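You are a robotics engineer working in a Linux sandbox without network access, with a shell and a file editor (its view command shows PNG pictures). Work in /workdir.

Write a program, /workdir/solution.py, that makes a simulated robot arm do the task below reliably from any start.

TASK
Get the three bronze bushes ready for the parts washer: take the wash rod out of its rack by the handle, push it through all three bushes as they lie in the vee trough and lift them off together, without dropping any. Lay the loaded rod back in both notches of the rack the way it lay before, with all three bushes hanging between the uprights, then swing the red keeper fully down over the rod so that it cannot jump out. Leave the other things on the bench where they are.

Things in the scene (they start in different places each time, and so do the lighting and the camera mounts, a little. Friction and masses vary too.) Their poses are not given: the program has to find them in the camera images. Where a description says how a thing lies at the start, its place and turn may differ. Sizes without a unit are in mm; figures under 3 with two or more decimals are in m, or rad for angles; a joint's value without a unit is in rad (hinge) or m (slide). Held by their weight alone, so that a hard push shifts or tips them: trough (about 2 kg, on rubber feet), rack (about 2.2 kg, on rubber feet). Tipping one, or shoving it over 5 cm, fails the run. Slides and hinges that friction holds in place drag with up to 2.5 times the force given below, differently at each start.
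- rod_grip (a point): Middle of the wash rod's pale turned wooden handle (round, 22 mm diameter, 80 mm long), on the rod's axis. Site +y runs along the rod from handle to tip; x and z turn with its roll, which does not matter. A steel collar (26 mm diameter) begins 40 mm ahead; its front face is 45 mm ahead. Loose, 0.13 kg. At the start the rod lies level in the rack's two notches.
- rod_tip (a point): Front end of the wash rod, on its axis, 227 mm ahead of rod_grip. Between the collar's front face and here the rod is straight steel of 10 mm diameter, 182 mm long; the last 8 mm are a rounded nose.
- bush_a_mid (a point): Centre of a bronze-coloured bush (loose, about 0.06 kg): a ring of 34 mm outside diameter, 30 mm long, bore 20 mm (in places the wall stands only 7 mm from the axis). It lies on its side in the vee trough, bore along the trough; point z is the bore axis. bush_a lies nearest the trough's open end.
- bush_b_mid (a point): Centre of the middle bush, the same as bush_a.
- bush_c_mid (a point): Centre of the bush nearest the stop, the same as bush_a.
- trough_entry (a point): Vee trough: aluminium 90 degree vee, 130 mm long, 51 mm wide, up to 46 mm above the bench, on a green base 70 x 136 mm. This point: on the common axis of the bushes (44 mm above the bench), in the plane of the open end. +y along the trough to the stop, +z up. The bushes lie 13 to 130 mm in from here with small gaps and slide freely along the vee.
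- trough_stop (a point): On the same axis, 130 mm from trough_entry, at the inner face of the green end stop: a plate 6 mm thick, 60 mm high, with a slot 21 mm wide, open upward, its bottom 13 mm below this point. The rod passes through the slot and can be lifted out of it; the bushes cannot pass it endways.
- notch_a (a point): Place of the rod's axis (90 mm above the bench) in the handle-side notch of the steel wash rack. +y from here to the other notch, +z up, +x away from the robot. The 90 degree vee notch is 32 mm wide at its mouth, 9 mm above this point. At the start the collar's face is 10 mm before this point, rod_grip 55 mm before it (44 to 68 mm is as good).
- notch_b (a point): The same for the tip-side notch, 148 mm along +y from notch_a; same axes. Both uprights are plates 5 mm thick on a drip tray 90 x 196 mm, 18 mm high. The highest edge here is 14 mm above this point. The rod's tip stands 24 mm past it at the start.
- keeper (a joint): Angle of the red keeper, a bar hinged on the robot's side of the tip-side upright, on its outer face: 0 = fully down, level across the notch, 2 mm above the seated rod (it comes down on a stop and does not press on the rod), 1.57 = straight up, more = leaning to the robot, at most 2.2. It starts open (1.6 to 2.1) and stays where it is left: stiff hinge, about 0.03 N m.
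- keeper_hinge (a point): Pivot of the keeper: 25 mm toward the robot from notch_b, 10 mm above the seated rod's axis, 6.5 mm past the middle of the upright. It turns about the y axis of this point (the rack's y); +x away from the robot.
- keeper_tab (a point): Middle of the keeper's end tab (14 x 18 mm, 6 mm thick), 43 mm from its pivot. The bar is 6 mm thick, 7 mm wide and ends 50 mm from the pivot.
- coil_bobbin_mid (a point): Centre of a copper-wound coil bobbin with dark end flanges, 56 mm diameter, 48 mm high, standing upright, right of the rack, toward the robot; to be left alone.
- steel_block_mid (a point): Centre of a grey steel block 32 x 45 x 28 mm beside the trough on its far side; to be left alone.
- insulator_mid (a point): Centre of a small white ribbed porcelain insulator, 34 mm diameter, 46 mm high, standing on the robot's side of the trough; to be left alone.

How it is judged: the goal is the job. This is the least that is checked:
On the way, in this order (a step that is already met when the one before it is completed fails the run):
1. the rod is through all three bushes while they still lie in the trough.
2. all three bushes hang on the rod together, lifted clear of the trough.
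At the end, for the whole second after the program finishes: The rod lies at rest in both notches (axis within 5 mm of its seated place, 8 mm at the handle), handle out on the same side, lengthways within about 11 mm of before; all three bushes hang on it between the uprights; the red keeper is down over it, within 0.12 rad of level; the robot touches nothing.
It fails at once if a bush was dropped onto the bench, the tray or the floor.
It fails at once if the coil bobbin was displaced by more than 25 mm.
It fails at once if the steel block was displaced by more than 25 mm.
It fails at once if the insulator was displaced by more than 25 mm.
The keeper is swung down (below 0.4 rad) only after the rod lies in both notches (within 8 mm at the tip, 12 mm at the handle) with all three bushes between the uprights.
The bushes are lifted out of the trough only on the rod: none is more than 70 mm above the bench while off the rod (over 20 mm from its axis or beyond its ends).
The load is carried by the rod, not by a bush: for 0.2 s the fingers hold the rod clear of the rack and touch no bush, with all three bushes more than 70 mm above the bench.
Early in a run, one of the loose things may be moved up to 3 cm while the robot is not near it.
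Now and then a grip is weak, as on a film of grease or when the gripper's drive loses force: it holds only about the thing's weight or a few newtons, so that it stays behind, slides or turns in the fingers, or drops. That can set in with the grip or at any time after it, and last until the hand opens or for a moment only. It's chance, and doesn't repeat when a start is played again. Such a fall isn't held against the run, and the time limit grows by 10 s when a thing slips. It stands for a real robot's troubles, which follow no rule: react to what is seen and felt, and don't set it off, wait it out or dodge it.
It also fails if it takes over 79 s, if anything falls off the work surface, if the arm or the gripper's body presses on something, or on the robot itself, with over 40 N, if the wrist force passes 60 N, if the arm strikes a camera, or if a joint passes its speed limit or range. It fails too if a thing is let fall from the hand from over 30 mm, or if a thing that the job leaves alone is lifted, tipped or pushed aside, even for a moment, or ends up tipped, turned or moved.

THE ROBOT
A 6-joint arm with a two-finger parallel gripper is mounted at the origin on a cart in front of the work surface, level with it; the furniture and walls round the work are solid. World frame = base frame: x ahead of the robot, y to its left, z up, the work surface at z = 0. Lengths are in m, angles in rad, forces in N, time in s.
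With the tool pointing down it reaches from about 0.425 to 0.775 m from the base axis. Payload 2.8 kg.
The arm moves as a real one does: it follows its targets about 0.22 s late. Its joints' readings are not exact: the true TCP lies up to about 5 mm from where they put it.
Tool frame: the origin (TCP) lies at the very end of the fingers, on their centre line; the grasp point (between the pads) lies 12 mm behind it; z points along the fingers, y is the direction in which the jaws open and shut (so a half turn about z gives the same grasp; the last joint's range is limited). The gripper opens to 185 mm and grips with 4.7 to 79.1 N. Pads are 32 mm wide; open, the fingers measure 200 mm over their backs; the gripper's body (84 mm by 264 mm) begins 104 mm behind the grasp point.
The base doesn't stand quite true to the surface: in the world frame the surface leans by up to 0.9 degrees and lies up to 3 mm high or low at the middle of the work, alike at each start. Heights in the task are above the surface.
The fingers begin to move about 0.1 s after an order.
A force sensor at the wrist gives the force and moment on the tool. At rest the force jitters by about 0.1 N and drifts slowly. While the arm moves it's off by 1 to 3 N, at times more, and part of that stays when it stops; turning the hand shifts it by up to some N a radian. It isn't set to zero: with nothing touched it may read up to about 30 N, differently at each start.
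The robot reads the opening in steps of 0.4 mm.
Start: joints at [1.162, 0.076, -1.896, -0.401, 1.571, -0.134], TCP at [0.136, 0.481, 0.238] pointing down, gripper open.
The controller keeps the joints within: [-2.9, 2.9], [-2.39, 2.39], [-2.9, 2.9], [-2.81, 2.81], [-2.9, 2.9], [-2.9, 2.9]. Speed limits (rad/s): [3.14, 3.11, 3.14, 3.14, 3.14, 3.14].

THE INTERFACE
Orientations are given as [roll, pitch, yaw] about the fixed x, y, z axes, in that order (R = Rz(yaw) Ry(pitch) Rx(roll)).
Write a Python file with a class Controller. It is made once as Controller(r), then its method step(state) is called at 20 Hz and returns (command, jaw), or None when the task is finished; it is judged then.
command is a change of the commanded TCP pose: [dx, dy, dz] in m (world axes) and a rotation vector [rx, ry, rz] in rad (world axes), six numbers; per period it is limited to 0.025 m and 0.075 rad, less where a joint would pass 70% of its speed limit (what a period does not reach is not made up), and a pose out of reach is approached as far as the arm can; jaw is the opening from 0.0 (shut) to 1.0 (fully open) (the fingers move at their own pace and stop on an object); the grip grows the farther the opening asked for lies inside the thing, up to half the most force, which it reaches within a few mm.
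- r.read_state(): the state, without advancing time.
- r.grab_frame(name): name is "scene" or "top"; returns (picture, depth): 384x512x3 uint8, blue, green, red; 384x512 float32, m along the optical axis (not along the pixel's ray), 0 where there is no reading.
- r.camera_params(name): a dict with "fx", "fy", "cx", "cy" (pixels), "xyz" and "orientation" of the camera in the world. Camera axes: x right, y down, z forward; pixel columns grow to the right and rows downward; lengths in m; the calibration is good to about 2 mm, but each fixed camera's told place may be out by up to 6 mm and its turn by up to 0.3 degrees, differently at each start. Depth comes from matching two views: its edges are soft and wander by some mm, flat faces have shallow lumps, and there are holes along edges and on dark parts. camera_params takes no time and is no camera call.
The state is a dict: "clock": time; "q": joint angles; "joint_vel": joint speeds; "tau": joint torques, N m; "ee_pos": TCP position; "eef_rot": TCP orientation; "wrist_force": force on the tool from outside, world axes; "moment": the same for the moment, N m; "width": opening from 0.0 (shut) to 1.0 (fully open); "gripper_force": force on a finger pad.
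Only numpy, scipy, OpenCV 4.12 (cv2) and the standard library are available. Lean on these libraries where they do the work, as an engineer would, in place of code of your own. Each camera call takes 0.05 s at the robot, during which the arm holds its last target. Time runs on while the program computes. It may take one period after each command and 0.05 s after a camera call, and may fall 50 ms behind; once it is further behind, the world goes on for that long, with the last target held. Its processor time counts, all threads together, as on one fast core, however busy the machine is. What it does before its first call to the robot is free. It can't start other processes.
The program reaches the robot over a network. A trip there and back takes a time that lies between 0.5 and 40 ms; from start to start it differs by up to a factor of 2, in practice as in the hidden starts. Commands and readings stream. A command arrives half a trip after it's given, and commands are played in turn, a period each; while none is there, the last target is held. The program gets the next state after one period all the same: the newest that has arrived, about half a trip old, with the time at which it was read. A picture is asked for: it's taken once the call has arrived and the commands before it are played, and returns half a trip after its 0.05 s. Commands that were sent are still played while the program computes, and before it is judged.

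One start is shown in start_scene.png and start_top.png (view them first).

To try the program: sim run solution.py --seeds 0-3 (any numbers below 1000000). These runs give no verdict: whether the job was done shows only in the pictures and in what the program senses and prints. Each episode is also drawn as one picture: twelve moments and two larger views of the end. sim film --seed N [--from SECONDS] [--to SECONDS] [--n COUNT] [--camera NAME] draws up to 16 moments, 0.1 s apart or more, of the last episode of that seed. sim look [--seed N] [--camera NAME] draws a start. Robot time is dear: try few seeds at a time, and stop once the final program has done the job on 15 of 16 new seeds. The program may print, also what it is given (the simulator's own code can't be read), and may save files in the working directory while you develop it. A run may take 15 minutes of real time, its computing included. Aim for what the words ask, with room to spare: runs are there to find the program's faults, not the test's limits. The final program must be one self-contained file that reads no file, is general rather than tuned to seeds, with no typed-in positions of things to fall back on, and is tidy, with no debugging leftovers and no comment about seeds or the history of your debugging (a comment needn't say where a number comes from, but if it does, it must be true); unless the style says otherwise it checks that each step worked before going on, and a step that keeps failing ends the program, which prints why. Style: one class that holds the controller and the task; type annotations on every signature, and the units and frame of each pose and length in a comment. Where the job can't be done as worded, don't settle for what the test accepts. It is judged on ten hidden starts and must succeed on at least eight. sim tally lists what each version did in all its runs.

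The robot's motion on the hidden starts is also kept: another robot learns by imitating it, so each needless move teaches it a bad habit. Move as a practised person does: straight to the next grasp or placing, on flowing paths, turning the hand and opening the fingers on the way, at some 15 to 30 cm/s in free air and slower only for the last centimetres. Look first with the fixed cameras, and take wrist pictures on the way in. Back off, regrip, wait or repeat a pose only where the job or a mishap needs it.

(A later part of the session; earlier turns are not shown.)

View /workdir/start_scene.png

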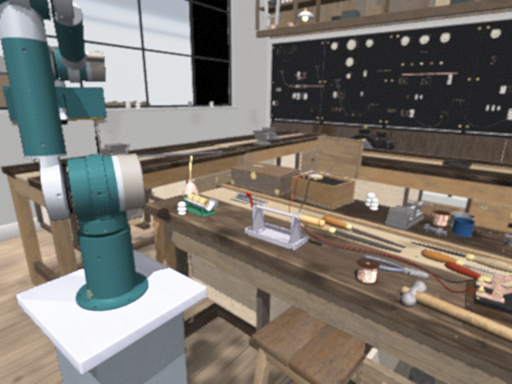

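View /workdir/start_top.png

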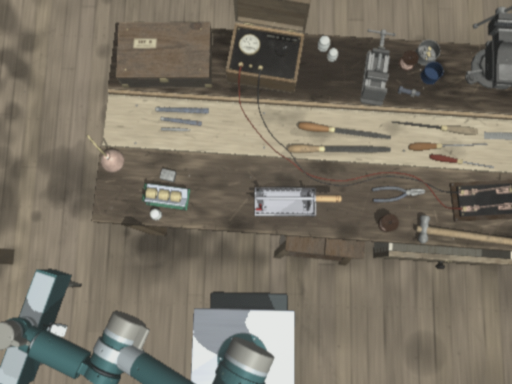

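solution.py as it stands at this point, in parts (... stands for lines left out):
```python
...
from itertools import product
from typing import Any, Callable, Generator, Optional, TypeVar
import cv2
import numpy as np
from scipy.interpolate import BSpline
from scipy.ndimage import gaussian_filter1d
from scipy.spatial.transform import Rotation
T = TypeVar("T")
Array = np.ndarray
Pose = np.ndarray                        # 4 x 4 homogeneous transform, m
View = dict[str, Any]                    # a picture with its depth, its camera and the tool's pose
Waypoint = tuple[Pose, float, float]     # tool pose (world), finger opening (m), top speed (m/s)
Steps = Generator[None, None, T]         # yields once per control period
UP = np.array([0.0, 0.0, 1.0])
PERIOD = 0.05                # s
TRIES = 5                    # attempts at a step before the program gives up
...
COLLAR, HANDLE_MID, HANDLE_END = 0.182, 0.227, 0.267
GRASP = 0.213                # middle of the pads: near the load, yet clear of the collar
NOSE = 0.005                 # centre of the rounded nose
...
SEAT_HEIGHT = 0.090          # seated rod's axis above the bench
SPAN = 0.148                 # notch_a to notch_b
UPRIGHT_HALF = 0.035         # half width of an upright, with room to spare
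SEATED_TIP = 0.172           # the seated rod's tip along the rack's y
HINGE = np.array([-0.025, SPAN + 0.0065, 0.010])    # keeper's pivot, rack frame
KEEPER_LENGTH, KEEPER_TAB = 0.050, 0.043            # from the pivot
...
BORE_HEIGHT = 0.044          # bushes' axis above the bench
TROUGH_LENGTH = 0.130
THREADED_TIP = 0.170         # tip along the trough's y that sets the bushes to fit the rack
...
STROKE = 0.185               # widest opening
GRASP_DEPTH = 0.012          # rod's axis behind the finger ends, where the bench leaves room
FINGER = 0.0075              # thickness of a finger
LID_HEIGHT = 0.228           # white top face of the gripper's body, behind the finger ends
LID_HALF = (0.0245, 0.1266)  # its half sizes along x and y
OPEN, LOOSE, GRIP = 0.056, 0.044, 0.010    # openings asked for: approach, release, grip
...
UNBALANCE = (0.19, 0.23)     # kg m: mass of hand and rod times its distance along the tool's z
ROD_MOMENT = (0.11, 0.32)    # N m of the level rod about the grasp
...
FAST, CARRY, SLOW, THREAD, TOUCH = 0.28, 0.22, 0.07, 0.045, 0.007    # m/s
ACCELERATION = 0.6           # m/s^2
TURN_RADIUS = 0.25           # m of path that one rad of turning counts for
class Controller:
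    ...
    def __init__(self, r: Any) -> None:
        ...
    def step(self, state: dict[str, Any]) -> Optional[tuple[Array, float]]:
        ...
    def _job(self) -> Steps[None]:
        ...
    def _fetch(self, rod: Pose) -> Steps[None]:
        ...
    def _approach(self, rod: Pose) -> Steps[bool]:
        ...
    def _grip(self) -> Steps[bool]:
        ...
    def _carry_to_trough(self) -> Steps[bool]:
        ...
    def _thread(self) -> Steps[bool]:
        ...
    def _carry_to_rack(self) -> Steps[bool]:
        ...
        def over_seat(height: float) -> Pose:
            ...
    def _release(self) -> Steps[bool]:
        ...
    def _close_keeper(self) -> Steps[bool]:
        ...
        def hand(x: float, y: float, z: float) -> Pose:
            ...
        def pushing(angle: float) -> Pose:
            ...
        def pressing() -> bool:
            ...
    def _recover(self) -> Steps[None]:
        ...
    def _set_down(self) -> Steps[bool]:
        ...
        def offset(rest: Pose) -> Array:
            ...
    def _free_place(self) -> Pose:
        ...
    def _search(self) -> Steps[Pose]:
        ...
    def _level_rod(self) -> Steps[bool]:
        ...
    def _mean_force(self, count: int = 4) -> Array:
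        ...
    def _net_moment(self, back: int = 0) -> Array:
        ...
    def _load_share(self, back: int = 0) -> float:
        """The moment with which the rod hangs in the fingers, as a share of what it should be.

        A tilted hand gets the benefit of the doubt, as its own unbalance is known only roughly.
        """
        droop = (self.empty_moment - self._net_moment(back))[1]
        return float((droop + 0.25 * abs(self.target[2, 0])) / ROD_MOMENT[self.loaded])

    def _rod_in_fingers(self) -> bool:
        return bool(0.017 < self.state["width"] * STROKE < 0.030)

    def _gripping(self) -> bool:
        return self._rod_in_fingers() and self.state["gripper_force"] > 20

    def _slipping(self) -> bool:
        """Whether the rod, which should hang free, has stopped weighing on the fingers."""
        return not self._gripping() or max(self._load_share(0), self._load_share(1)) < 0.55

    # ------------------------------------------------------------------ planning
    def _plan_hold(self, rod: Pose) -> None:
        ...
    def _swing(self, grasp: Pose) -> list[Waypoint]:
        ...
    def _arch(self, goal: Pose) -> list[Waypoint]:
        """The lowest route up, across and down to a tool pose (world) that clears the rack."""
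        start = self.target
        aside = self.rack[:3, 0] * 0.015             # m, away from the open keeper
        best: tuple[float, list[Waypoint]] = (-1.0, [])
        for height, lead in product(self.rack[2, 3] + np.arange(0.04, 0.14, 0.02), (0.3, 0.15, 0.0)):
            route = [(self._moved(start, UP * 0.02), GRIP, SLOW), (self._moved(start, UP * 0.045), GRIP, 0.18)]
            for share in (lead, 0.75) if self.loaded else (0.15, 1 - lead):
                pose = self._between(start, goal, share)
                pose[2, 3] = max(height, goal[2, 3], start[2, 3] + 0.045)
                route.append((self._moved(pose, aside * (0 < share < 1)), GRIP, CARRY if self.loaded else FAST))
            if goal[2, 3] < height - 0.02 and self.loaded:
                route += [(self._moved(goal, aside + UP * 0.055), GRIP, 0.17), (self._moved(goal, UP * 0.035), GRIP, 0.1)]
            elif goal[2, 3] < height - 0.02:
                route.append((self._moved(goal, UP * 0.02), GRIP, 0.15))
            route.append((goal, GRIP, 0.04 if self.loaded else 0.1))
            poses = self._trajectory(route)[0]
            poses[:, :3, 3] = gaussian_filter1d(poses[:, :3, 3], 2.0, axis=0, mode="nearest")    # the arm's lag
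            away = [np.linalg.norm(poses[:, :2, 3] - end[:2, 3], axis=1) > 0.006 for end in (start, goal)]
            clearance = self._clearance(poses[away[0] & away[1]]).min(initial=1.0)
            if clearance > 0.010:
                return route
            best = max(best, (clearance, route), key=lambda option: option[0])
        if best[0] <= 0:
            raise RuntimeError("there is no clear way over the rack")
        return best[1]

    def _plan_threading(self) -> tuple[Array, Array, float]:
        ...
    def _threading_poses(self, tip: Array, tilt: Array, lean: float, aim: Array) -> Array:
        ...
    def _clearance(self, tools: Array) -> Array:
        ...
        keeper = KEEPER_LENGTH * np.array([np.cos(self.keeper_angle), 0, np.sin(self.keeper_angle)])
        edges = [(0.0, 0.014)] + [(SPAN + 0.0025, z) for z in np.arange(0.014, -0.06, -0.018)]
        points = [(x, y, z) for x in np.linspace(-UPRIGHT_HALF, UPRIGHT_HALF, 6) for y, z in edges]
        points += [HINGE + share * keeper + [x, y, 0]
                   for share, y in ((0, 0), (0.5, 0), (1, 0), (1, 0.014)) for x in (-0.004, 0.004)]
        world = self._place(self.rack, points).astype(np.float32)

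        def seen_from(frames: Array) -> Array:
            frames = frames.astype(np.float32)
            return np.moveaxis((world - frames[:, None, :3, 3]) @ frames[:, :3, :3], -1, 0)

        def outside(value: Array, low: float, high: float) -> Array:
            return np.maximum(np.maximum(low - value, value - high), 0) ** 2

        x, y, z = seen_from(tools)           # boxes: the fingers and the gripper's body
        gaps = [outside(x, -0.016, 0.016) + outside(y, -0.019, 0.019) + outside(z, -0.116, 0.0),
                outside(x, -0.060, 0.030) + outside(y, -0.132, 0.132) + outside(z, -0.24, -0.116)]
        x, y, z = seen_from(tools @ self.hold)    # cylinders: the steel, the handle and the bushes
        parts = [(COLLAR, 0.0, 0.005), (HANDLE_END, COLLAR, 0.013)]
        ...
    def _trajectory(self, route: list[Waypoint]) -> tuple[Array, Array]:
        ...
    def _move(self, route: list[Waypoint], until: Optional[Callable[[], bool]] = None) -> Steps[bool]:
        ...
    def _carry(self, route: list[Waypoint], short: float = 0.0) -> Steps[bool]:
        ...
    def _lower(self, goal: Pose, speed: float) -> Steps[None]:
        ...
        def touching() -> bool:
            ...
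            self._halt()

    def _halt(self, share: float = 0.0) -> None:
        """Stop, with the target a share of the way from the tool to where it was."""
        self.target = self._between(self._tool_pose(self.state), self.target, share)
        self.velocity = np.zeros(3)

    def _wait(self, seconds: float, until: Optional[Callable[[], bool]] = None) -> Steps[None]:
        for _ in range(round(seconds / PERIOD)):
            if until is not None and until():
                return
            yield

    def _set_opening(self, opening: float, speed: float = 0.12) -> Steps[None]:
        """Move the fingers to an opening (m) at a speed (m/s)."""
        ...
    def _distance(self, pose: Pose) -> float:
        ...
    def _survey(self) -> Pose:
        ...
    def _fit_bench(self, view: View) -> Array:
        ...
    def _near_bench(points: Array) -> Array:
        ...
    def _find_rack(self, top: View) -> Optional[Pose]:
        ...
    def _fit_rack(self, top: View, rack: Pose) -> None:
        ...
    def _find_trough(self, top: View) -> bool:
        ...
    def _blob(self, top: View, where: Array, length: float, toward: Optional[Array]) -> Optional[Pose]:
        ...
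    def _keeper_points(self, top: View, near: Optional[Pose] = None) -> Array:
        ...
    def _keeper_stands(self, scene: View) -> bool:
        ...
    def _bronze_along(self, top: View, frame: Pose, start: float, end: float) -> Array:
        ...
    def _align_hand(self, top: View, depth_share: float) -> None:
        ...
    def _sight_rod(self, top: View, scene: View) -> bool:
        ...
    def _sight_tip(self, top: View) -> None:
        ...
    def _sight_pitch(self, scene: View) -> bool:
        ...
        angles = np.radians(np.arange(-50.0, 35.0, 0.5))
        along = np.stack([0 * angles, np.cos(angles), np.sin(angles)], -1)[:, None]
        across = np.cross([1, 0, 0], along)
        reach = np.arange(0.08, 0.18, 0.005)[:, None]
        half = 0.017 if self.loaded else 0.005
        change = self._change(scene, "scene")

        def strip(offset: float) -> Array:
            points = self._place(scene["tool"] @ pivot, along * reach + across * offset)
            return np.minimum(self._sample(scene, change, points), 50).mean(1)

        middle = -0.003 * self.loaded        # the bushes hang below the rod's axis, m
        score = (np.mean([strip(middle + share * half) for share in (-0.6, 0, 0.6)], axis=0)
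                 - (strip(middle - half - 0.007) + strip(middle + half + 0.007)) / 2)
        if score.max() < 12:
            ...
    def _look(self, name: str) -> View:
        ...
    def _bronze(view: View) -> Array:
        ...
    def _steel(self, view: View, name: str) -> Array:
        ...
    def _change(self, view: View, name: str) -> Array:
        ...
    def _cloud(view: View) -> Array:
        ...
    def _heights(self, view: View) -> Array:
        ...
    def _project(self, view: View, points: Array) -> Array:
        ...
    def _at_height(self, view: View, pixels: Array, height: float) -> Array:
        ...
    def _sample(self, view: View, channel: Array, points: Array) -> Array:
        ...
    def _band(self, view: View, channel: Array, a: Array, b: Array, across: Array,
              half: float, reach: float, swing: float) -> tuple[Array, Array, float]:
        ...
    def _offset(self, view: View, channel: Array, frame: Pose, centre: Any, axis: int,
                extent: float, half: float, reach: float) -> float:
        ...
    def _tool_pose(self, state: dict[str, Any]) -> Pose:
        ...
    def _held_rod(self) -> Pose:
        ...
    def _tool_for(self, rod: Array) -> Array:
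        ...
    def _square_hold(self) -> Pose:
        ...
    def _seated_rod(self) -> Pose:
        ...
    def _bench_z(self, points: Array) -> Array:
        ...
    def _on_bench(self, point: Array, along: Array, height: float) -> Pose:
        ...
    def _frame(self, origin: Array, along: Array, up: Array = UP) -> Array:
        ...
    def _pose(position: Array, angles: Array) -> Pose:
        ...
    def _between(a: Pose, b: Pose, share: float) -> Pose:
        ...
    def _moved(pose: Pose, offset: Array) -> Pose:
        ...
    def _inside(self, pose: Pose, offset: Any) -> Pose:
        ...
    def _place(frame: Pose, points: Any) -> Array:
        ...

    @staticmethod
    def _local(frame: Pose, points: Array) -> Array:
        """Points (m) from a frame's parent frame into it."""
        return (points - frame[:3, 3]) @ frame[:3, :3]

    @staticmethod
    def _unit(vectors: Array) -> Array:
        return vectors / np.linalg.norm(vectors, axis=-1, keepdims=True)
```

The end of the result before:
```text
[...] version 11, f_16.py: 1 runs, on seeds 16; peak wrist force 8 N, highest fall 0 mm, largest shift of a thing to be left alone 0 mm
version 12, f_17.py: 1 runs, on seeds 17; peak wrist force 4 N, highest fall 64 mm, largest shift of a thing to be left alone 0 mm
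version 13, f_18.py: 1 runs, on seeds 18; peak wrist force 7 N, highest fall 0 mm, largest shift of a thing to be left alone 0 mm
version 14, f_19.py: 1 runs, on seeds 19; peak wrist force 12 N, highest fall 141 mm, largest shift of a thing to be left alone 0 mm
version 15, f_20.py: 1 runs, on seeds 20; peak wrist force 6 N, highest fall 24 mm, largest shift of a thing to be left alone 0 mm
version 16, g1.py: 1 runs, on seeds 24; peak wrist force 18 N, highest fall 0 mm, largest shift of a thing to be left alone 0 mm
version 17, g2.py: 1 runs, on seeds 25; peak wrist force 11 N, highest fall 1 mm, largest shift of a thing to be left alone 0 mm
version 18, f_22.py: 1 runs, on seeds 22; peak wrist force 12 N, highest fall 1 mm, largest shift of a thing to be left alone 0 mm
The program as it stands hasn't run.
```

```bash
cd /workdir && awk 'length>120{print FILENAME":"NR": "length}' solution.py; python3 - <<'E'
import ast
src=open('solution.py').read();t=ast.parse(src)
for n in ast.walk(t):
    if isinstance(n,ast.FunctionDef):
        if n.returns is None or any(a.annotation is None and a.arg!='self' for a in n.args.args):print('ann',n.name)
        if not ast.get_docstring(n):print('doc',n.name,n.lineno)
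        st={x.id for x in ast.walk(n) if isinstance(x,ast.Name) and isinstance(x.ctx,ast.Store)}|{a.arg for a in n.args.args}
        ld={x.id for x in ast.walk(n) if isinstance(x,ast.Name) and isinstance(x.ctx,ast.Load)}
        if st-ld-{'_','self'}:print('unused',n.name,st-ld)
import re
for w in set(re.findall(r'\b[A-Z_]{3,}\b',src))|set(re.findall(r'def (\w+)',src)):
    if len(re.findall(r'\b'+w+r'\b',src))<2:print('once',w)
E
```

```text
solution.py:497: 122
doc __init__ 72
doc _rod_in_fingers 452
doc _gripping 455
doc _wait 644
doc _unit 1062
doc pressing 297
doc seen_from 560
doc outside 564
doc touching 630
doc strip 864
once __init__
once MORPH_CLOSE
once INTER_CUBIC
```

```bash
cd /workdir && python3 - <<'E'
s=open('solution.py').read()
def rep(a,b):
    global s
    assert s.count(a)==1,a
    s=s.replace(a,b)
rep("""                route += [(self._moved(goal, aside + UP * 0.055), GRIP, 0.17), (self._moved(goal, UP * 0.035), GRIP, 0.1)]
""","""                route += [(self._moved(goal, aside + UP * 0.055), GRIP, 0.17),
                          (self._moved(goal, UP * 0.035), GRIP, 0.1)]
""")
rep("""    def _rod_in_fingers(self) -> bool:
""","""    def _rod_in_fingers(self) -> bool:
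        \"\"\"Whether the opening (m) fits the handle.\"\"\"
""")
rep("""    def _gripping(self) -> bool:
""","""    def _gripping(self) -> bool:
        \"\"\"Whether the fingers press (N) on the handle as a sound grip does.\"\"\"
""")
rep("""until: Optional[Callable[[], bool]] = None) -> Steps[None]:
""","""until: Optional[Callable[[], bool]] = None) -> Steps[None]:
        \"\"\"Hold the target for a time, or until a condition is met.\"\"\"
""")
rep("""    def _unit(vectors: Array) -> Array:
""","""    def _unit(vectors: Array) -> Array:
        \"\"\"Vectors scaled to length one.\"\"\"
""")
rep("""        def seen_from(frames: Array) -> Array:
""","""        def seen_from(frames: Array) -> Array:
            \"\"\"The rack's points as x, y, z (m) in each of the frames (world).\"\"\"
""")
rep("""        def outside(value: Array, low: float, high: float) -> Array:
""","""        def outside(value: Array, low: float, high: float) -> Array:
            \"\"\"Squared distance (m^2) of values from a range (m).\"\"\"
""")
rep("""        def strip(offset: float) -> Array:
""","""        def strip(offset: float) -> Array:
            \"\"\"For each angle, the change along a line at an offset (m) above the rod's axis.\"\"\"
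""")
open('solution.py','w').write(s)
E
python3 -m py_compile solution.py && sim run solution.py --seeds 100-103
```

```text
seed 100: ran (23.2 s, 0.07 s of it while the program computed)
  peaks (forces smoothed over 0.04 s; joint_speed as a share of its limit): {'wrist_N': 9.67, 'joint_speed': 0.28}
  printed:
    Done: the loaded rod is racked and the keeper is down.
seed 101: ran (23.53 s, 0.07 s of it while the program computed)
  peaks (forces smoothed over 0.04 s; joint_speed as a share of its limit): {'wrist_N': 9.96, 'joint_speed': 0.21}
  printed:
    Done: the loaded rod is racked and the keeper is down.
seed 102: ran (24.2 s, 0.08 s of it while the program computed)
  peaks (forces smoothed over 0.04 s; joint_speed as a share of its limit): {'wrist_N': 9.29, 'joint_speed': 0.26}
  printed:
    Done: the loaded rod is racked and the keeper is down.
seed 103: ran (22.18 s, 0.07 s of it while the program computed)
  peaks (forces smoothed over 0.04 s; joint_speed as a share of its limit): {'wrist_N': 11.26, 'joint_speed': 0.22}
  printed:
    Done: the loaded rod is racked and the keeper is down.
seed 100 drawn, picture: /workdir/pics/film_43_100.png
seed 101 drawn, picture: /workdir/pics/film_43_101.png
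seed 102 drawn, picture: /workdir/pics/film_43_102.png
seed 103 drawn, picture: /workdir/pics/film_43_103.png
4 run
```

View /workdir/pics/film_43_100.png

View /workdir/pics/film_43_101.png

View /workdir/pics/film_43_102.png

View /workdir/pics/film_43_103.png

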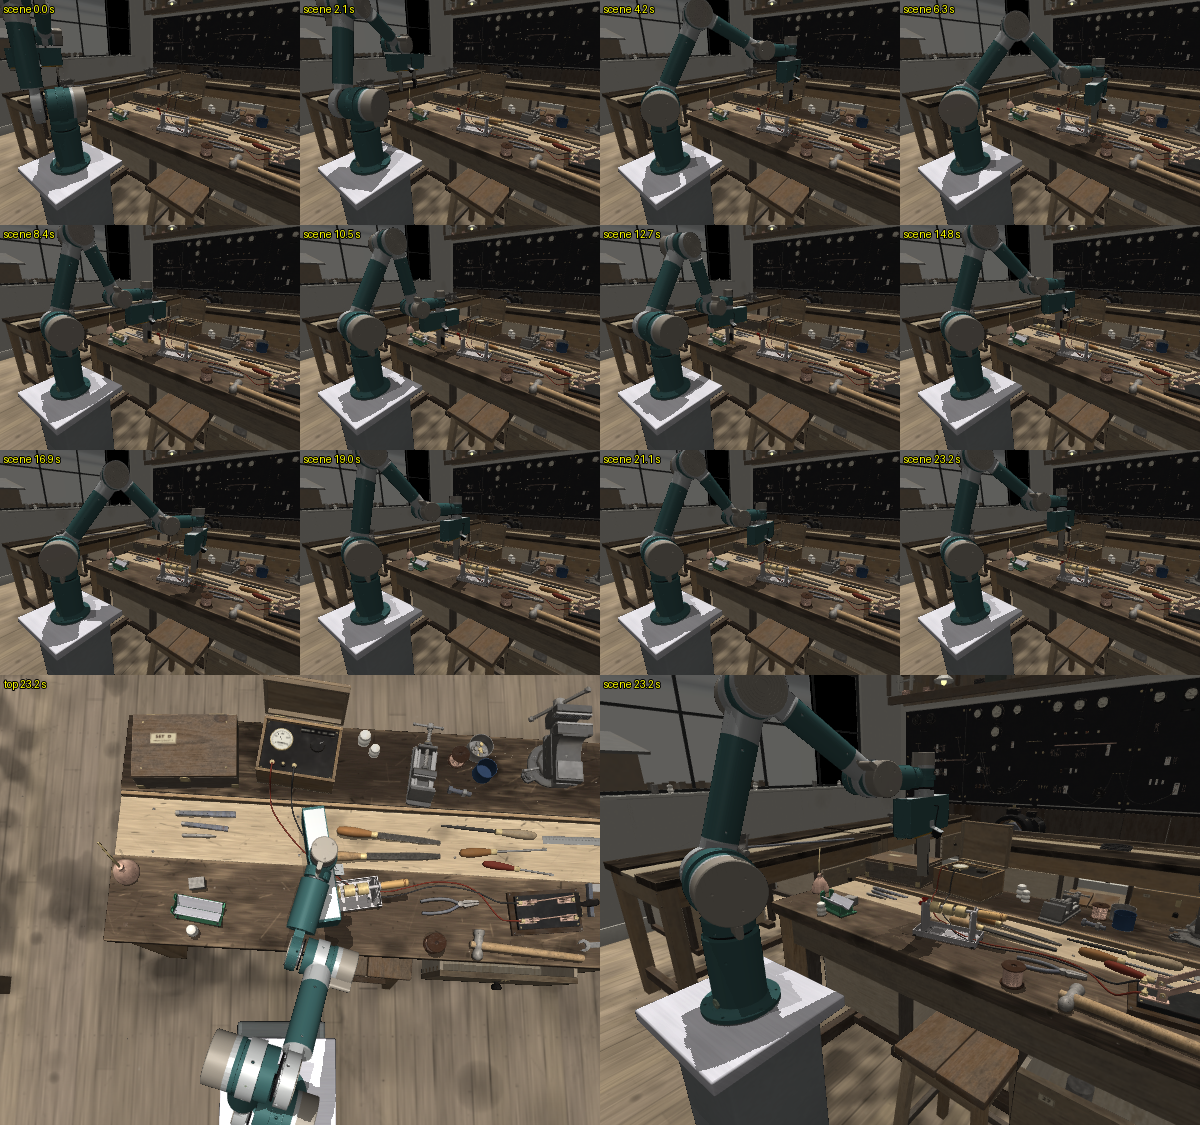

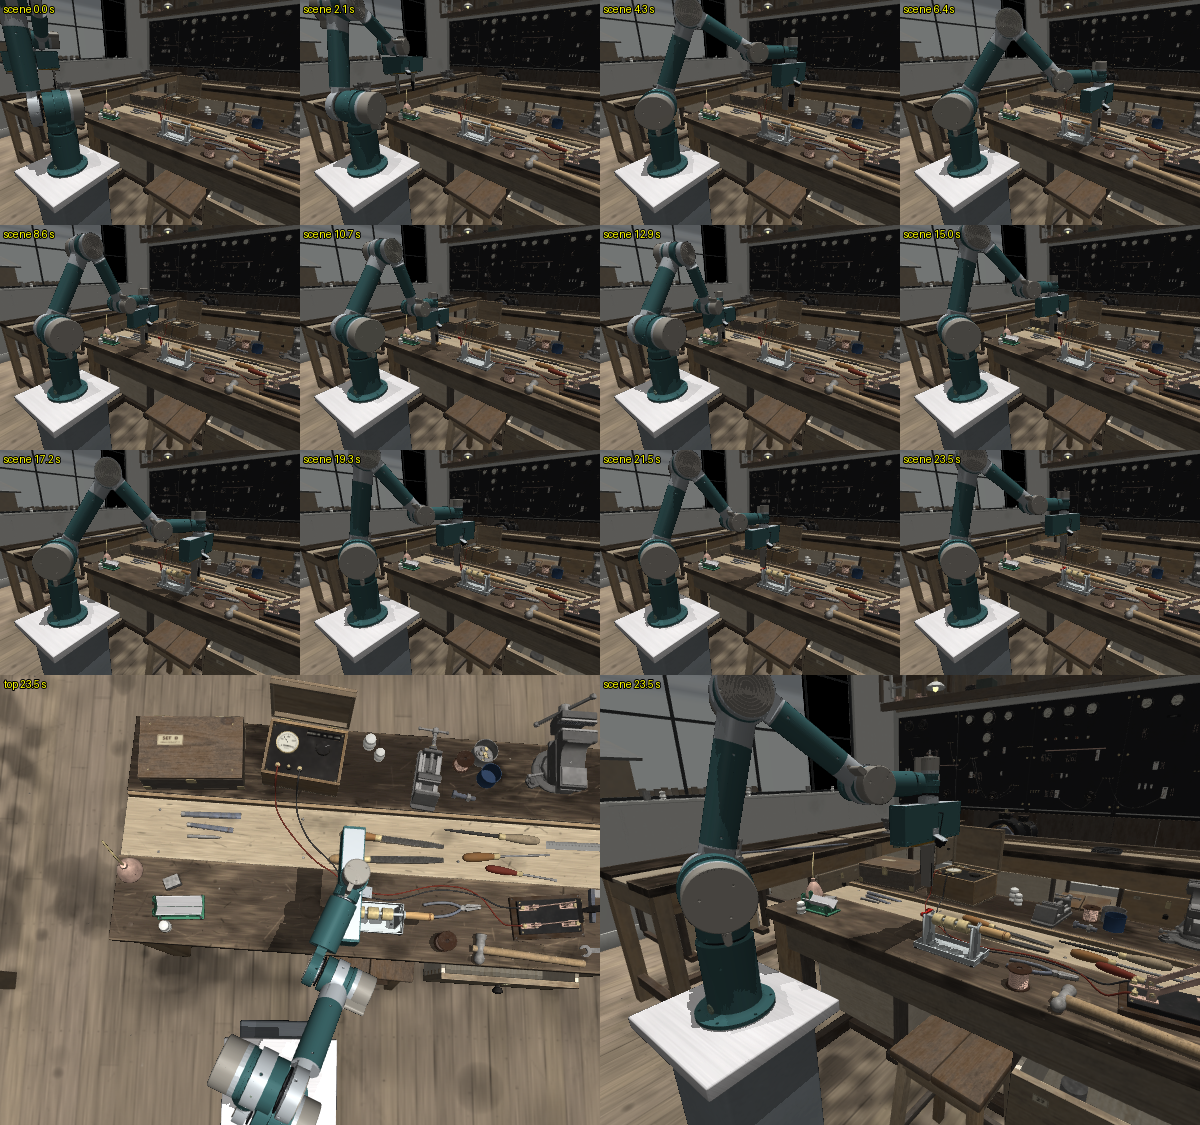

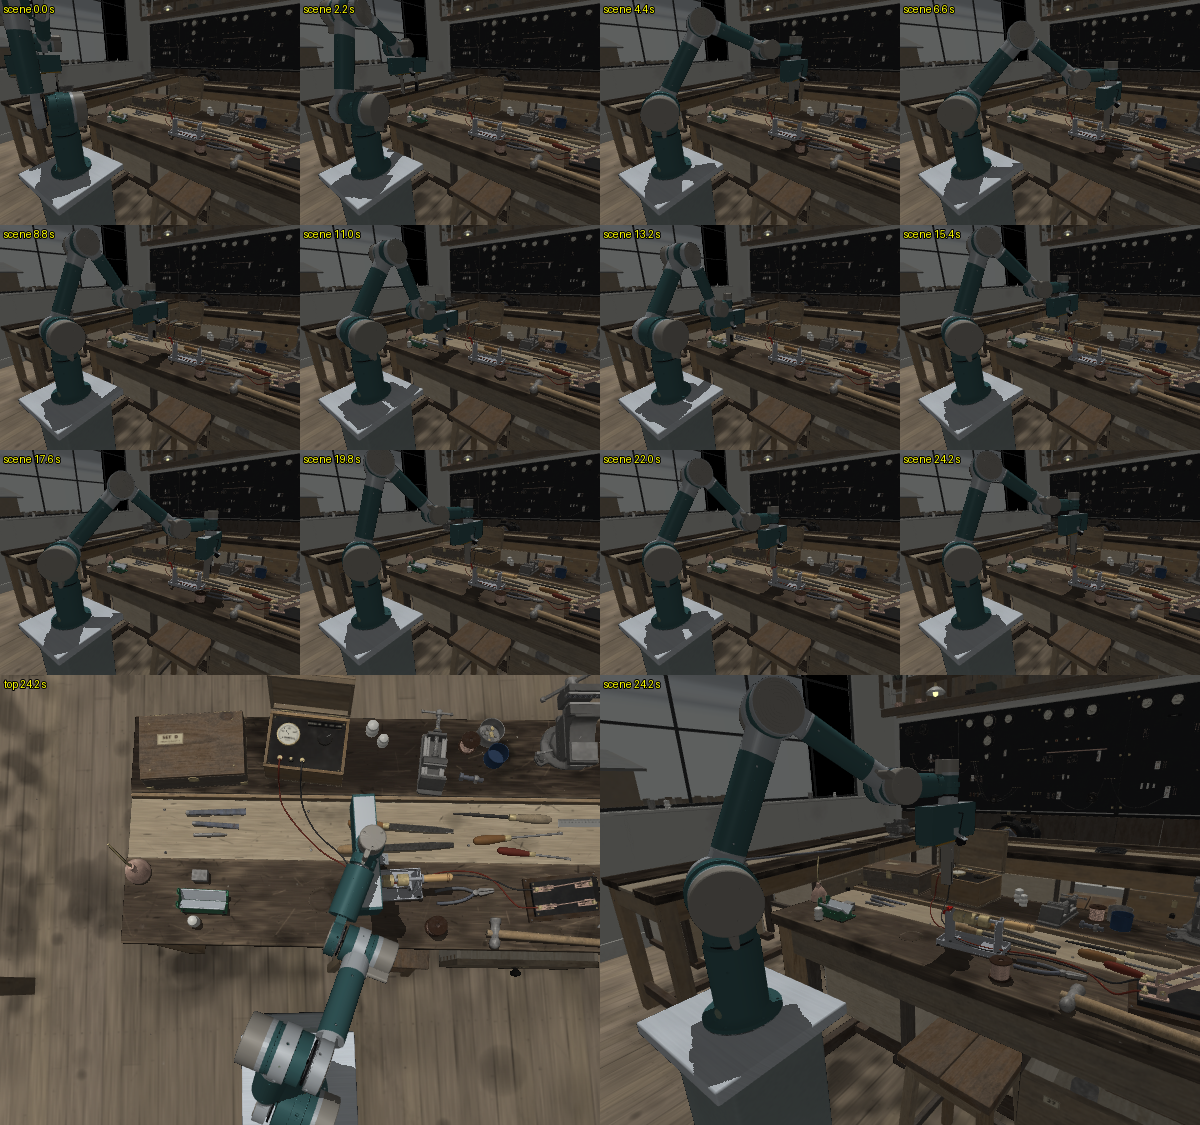

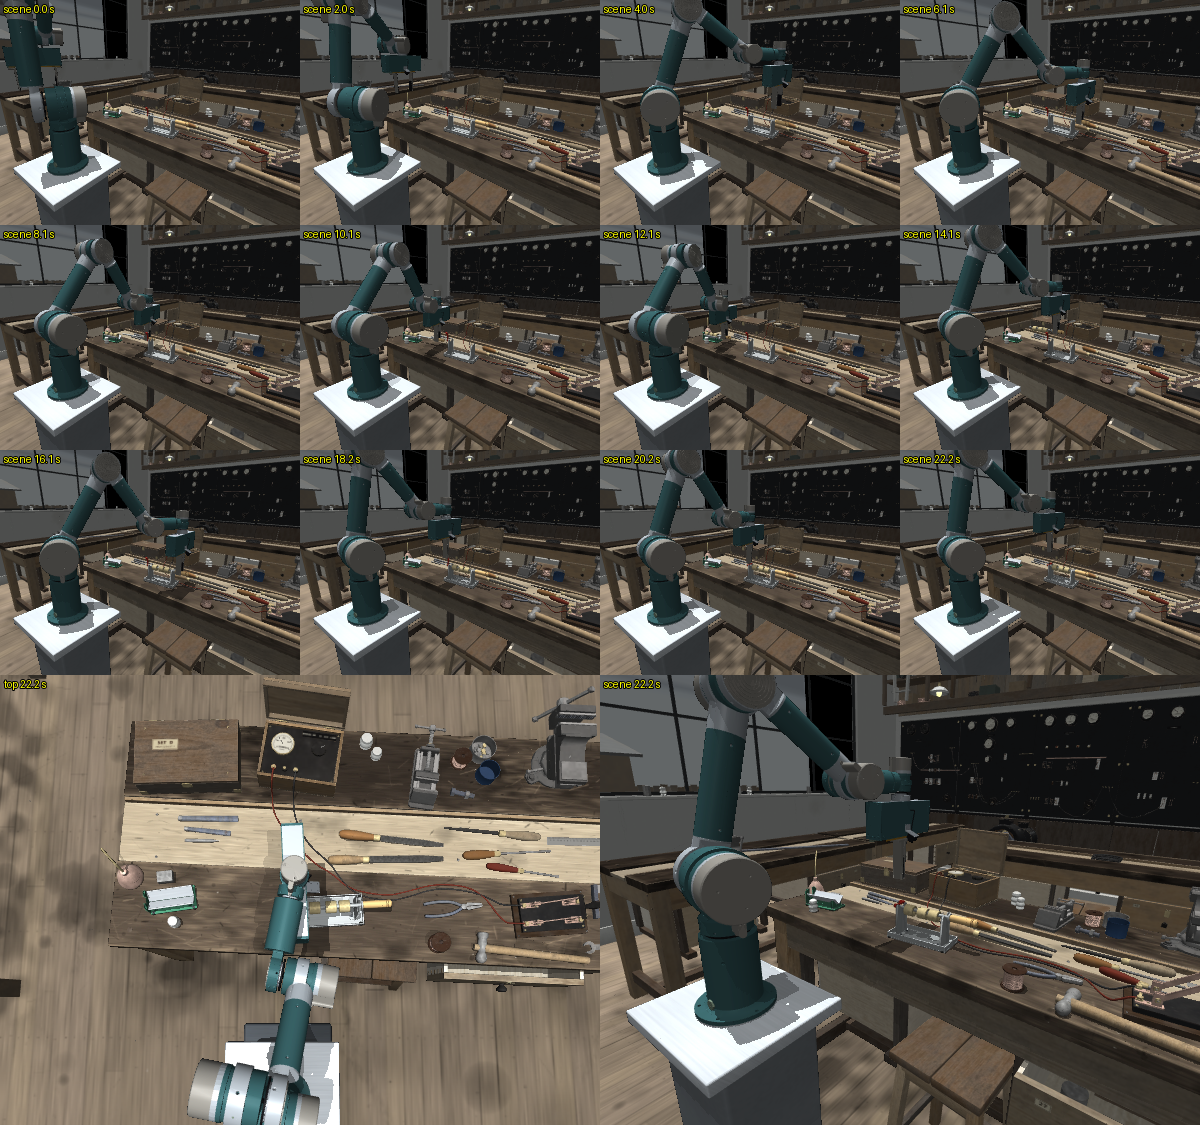

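```bash
cd /workdir && sim run solution.py --seeds 104-107 | grep -v printed:
```

```text
seed 104: ran (22.69 s, 0.13 s of it while the program computed)
  peaks (forces smoothed over 0.04 s; joint_speed as a share of its limit): {'wrist_N': 9.15, 'joint_speed': 0.25}
    Done: the loaded rod is racked and the keeper is down.
seed 105: ran (23.07 s, 0.05 s of it while the program computed)
  peaks (forces smoothed over 0.04 s; joint_speed as a share of its limit): {'wrist_N': 10.82, 'joint_speed': 0.21}
    Done: the loaded rod is racked and the keeper is down.
seed 106: ran (22.5 s, 0.12 s of it while the program computed)
  peaks (forces smoothed over 0.04 s; joint_speed as a share of its limit): {'wrist_N': 13.47, 'joint_speed': 0.21}
    Done: the loaded rod is racked and the keeper is down.
seed 107: ran (23.77 s, 0.09 s of it while the program computed)
  peaks (forces smoothed over 0.04 s; joint_speed as a share of its limit): {'wrist_N': 11.1, 'joint_speed': 0.26}
    Done: the loaded rod is racked and the keeper is down.
seed 104 drawn, picture: /workdir/pics/film_47_104.png
seed 105 drawn, picture: /workdir/pics/film_47_105.png
seed 106 drawn, picture: /workdir/pics/film_47_106.png
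seed 107 drawn, picture: /workdir/pics/film_47_107.png
4 run
```

```bash
cd /workdir && sim run solution.py --seeds 108-111 | grep -v printed:
cat > ends.py <<'E'
import sys,glob,cv2,numpy as np
rows=[]
for s in sys.argv[1:]:
    im=cv2.imread(sorted(glob.glob(f'pics/film_*_{s}.png'))[-1])
    a=im[840:980,130:490];b=im[860:1000,780:1060]
    r=cv2.resize(np.hstack([a,b]),None,fx=2.4,fy=2.4,interpolation=cv2.INTER_CUBIC)
    r=(255*(r/255)**.75).astype(np.uint8);cv2.putText(r,s,(5,25),0,.8,(0,255,255),2);rows.append(r)
cv2.imwrite('ends_%s.png'%sys.argv[1],np.vstack(rows))
E
python3 ends.py 104 105 106 107; python3 ends.py 108 109 110 111
```

```text
seed 108: ran (22.76 s, 0.07 s of it while the program computed)
  peaks (forces smoothed over 0.04 s; joint_speed as a share of its limit): {'wrist_N': 12.8, 'joint_speed': 0.25}
    Done: the loaded rod is racked and the keeper is down.
seed 109: ran (23.3 s, 0.07 s of it while the program computed)
  peaks (forces smoothed over 0.04 s; joint_speed as a share of its limit): {'wrist_N': 12.24, 'joint_speed': 0.25}
    Done: the loaded rod is racked and the keeper is down.
seed 110: ran (22.58 s, 0.07 s of it while the program computed)
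  peaks (forces smoothed over 0.04 s; joint_speed as a share of its limit): {'wrist_N': 12.79, 'joint_speed': 0.23}
    Done: the loaded rod is racked and the keeper is down.
seed 111: ran (22.56 s, 0.06 s of it while the program computed)
  peaks (forces smoothed over 0.04 s; joint_speed as a share of its limit): {'wrist_N': 12.77, 'joint_speed': 0.23}
    Done: the loaded rod is racked and the keeper is down.
seed 108 drawn, picture: /workdir/pics/film_51_108.png
seed 109 drawn, picture: /workdir/pics/film_51_109.png
seed 110 drawn, picture: /workdir/pics/film_51_110.png
seed 111 drawn, picture: /workdir/pics/film_51_111.png
4 run
```

View /workdir/ends_104.png

View /workdir/ends_108.png

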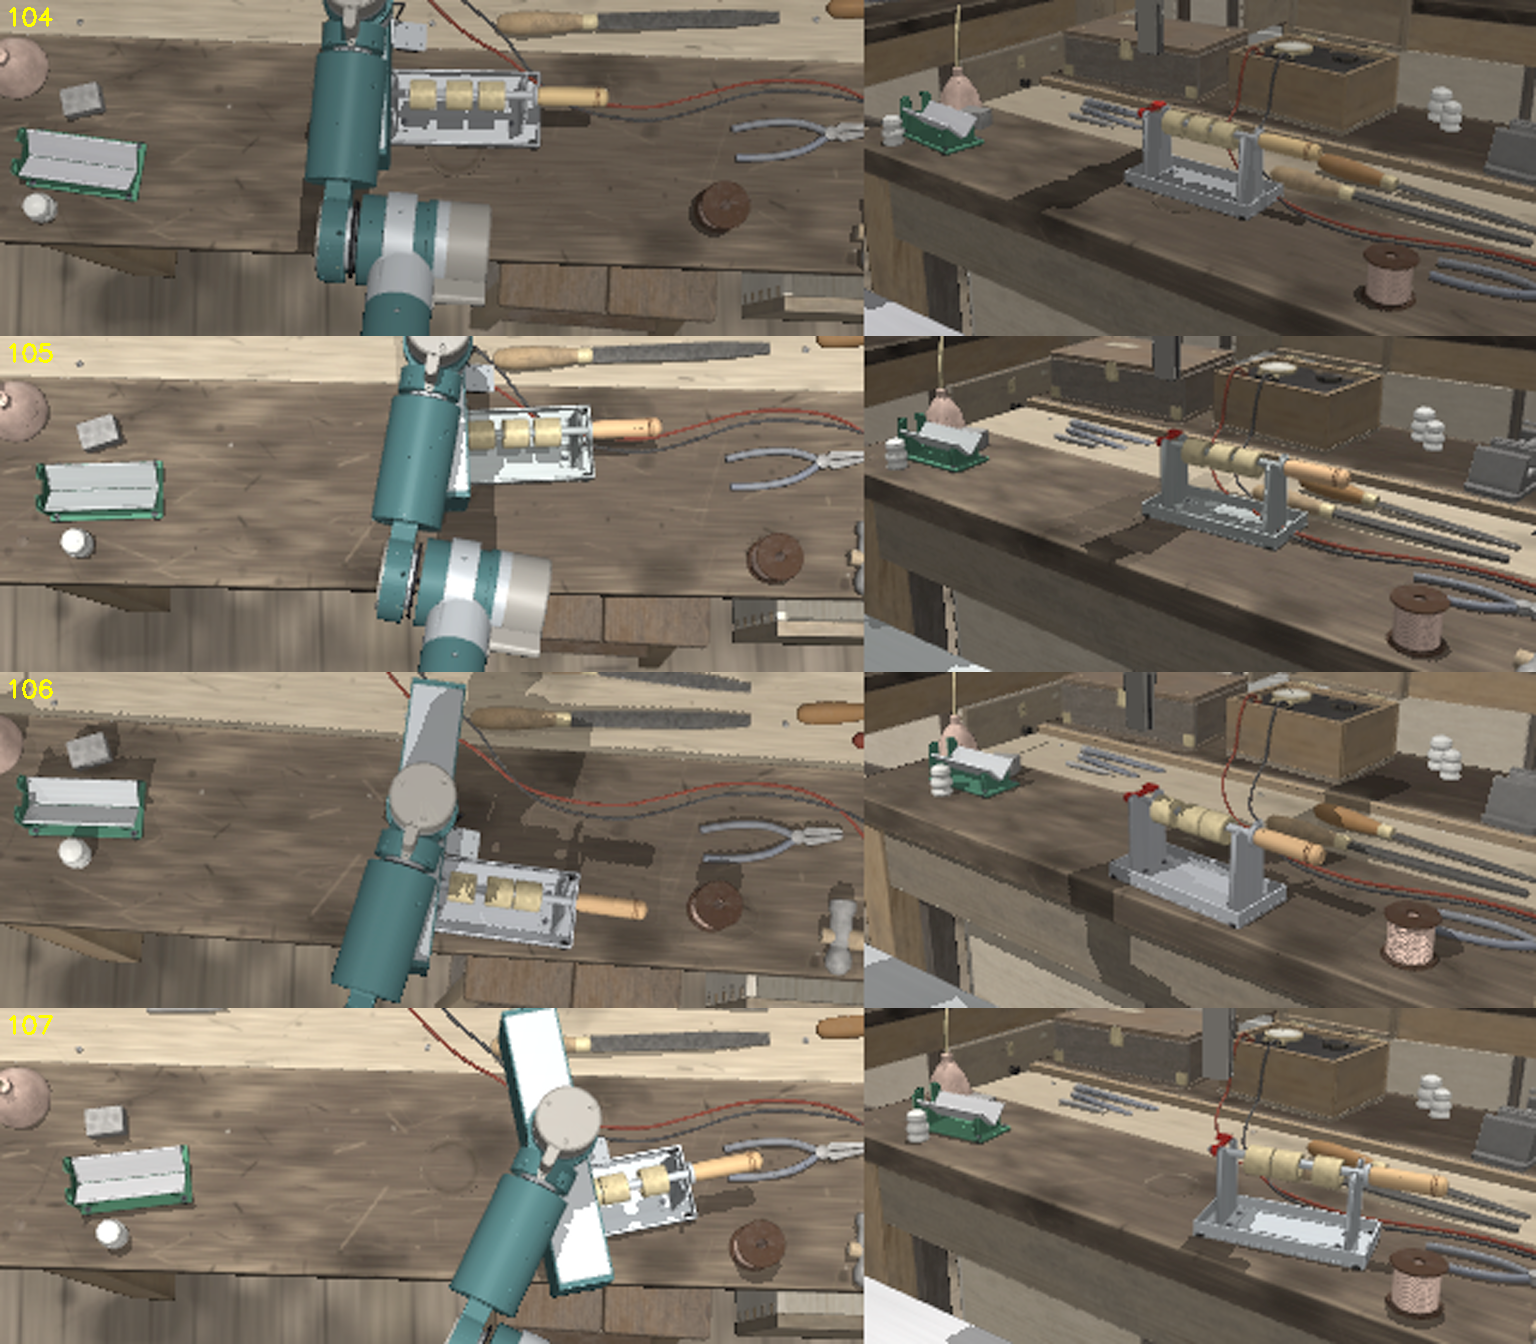

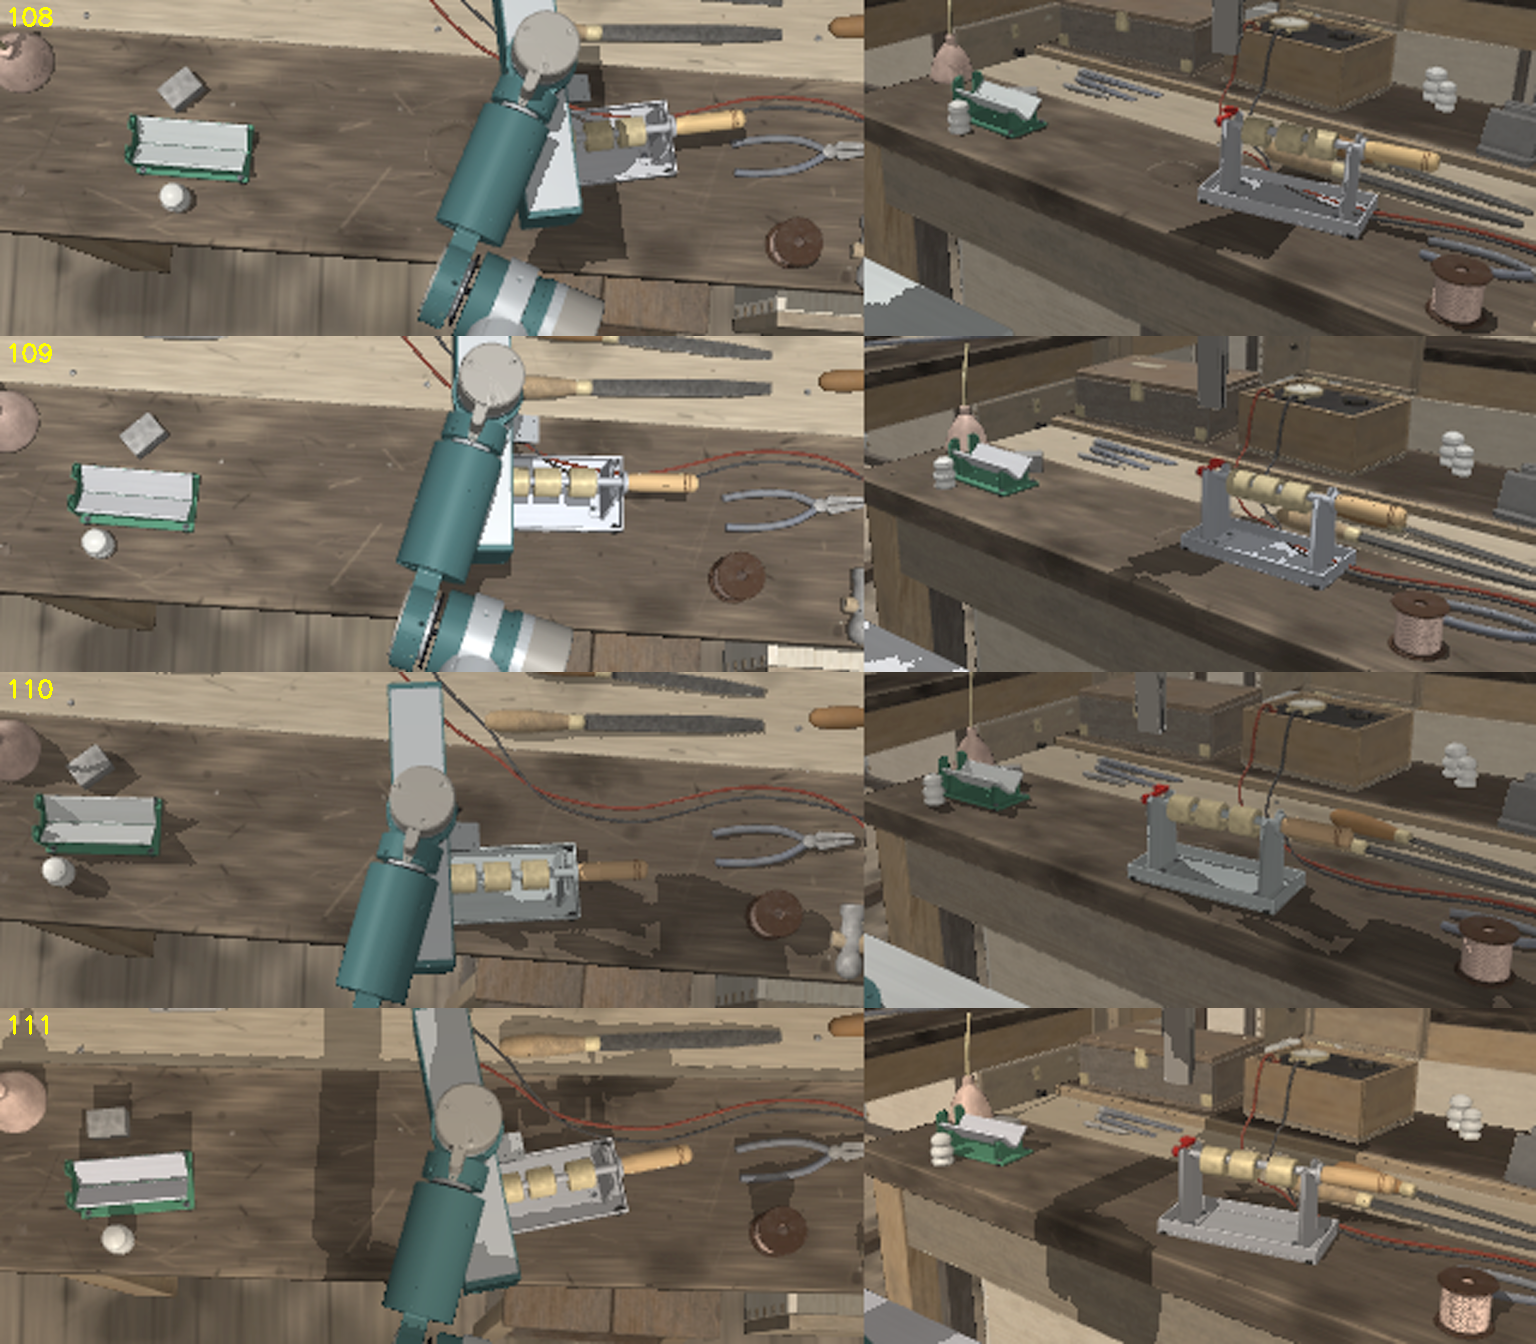

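```bash
cd /workdir && sim run solution.py --seeds 112-115 | grep -v printed:; python3 ends.py 112 113 114 115; sim tally | tail -4
```

```text
seed 112: ran (23.83 s, 0.21 s of it while the program computed)
  peaks (forces smoothed over 0.04 s; joint_speed as a share of its limit): {'wrist_N': 12.48, 'joint_speed': 0.23}
    Done: the loaded rod is racked and the keeper is down.
seed 113: ran (22.77 s, 0.07 s of it while the program computed)
  peaks (forces smoothed over 0.04 s; joint_speed as a share of its limit): {'wrist_N': 13.21, 'joint_speed': 0.2}
    Done: the loaded rod is racked and the keeper is down.
seed 114: ran (22.88 s, 0.1 s of it while the program computed)
  peaks (forces smoothed over 0.04 s; joint_speed as a share of its limit): {'wrist_N': 11.92, 'joint_speed': 0.22}
    Done: the loaded rod is racked and the keeper is down.
seed 115: ran (23.68 s, 0.05 s of it while the program computed)
  peaks (forces smoothed over 0.04 s; joint_speed as a share of its limit): {'wrist_N': 9.44, 'joint_speed': 0.24}
    Done: the loaded rod is racked and the keeper is down.
seed 112 drawn, picture: /workdir/pics/film_55_112.png
seed 113 drawn, picture: /workdir/pics/film_55_113.png
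seed 114 drawn, picture: /workdir/pics/film_55_114.png
seed 115 drawn, picture: /workdir/pics/film_55_115.png
4 run
version 16, g1.py: 1 runs, on seeds 24; peak wrist force 18 N, highest fall 0 mm, largest shift of a thing to be left alone 0 mm
version 17, g2.py: 1 runs, on seeds 25; peak wrist force 11 N, highest fall 1 mm, largest shift of a thing to be left alone 0 mm
version 18, f_22.py: 1 runs, on seeds 22; peak wrist force 12 N, highest fall 1 mm, largest shift of a thing to be left alone 0 mm
version 19, solution.py as it stands: 16 runs, on seeds 100-115; peak wrist force 14 N, highest fall 1 mm, largest shift of a thing to be left alone 0 mm
```

View /workdir/ends_112.png

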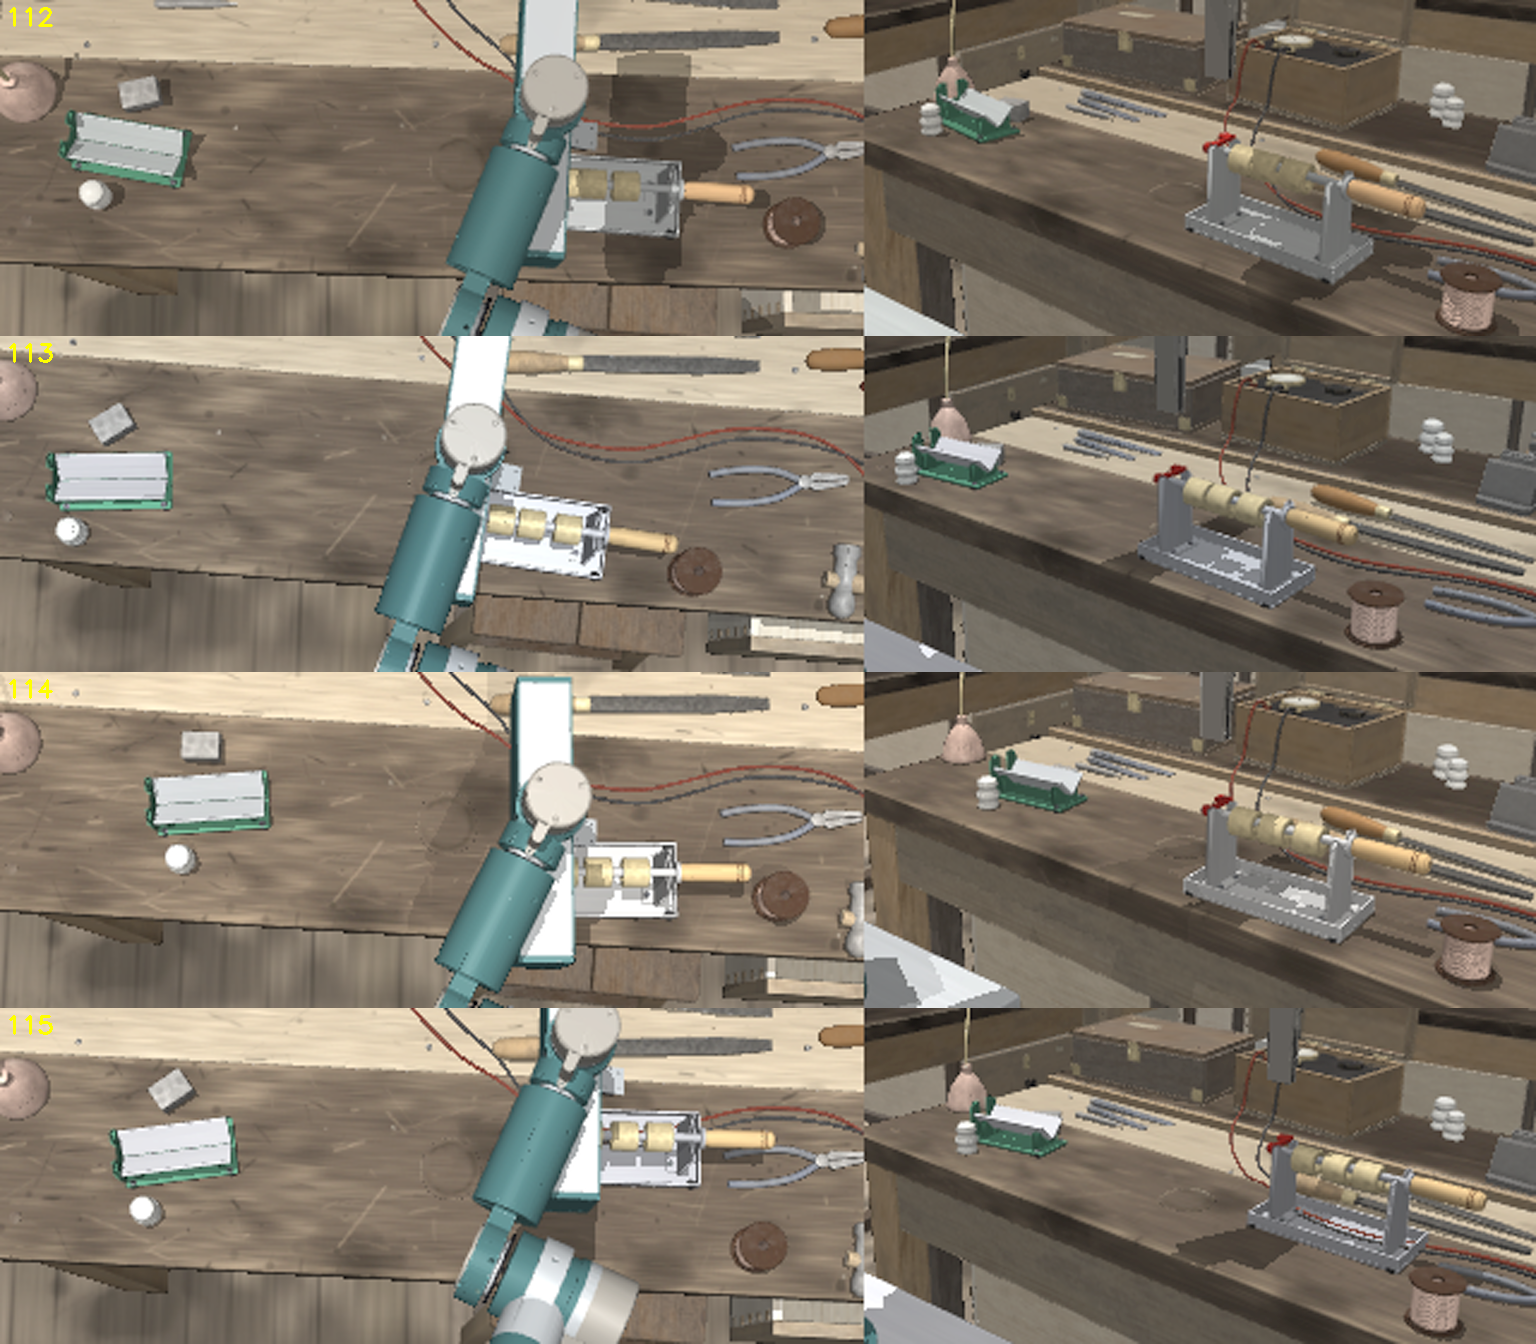

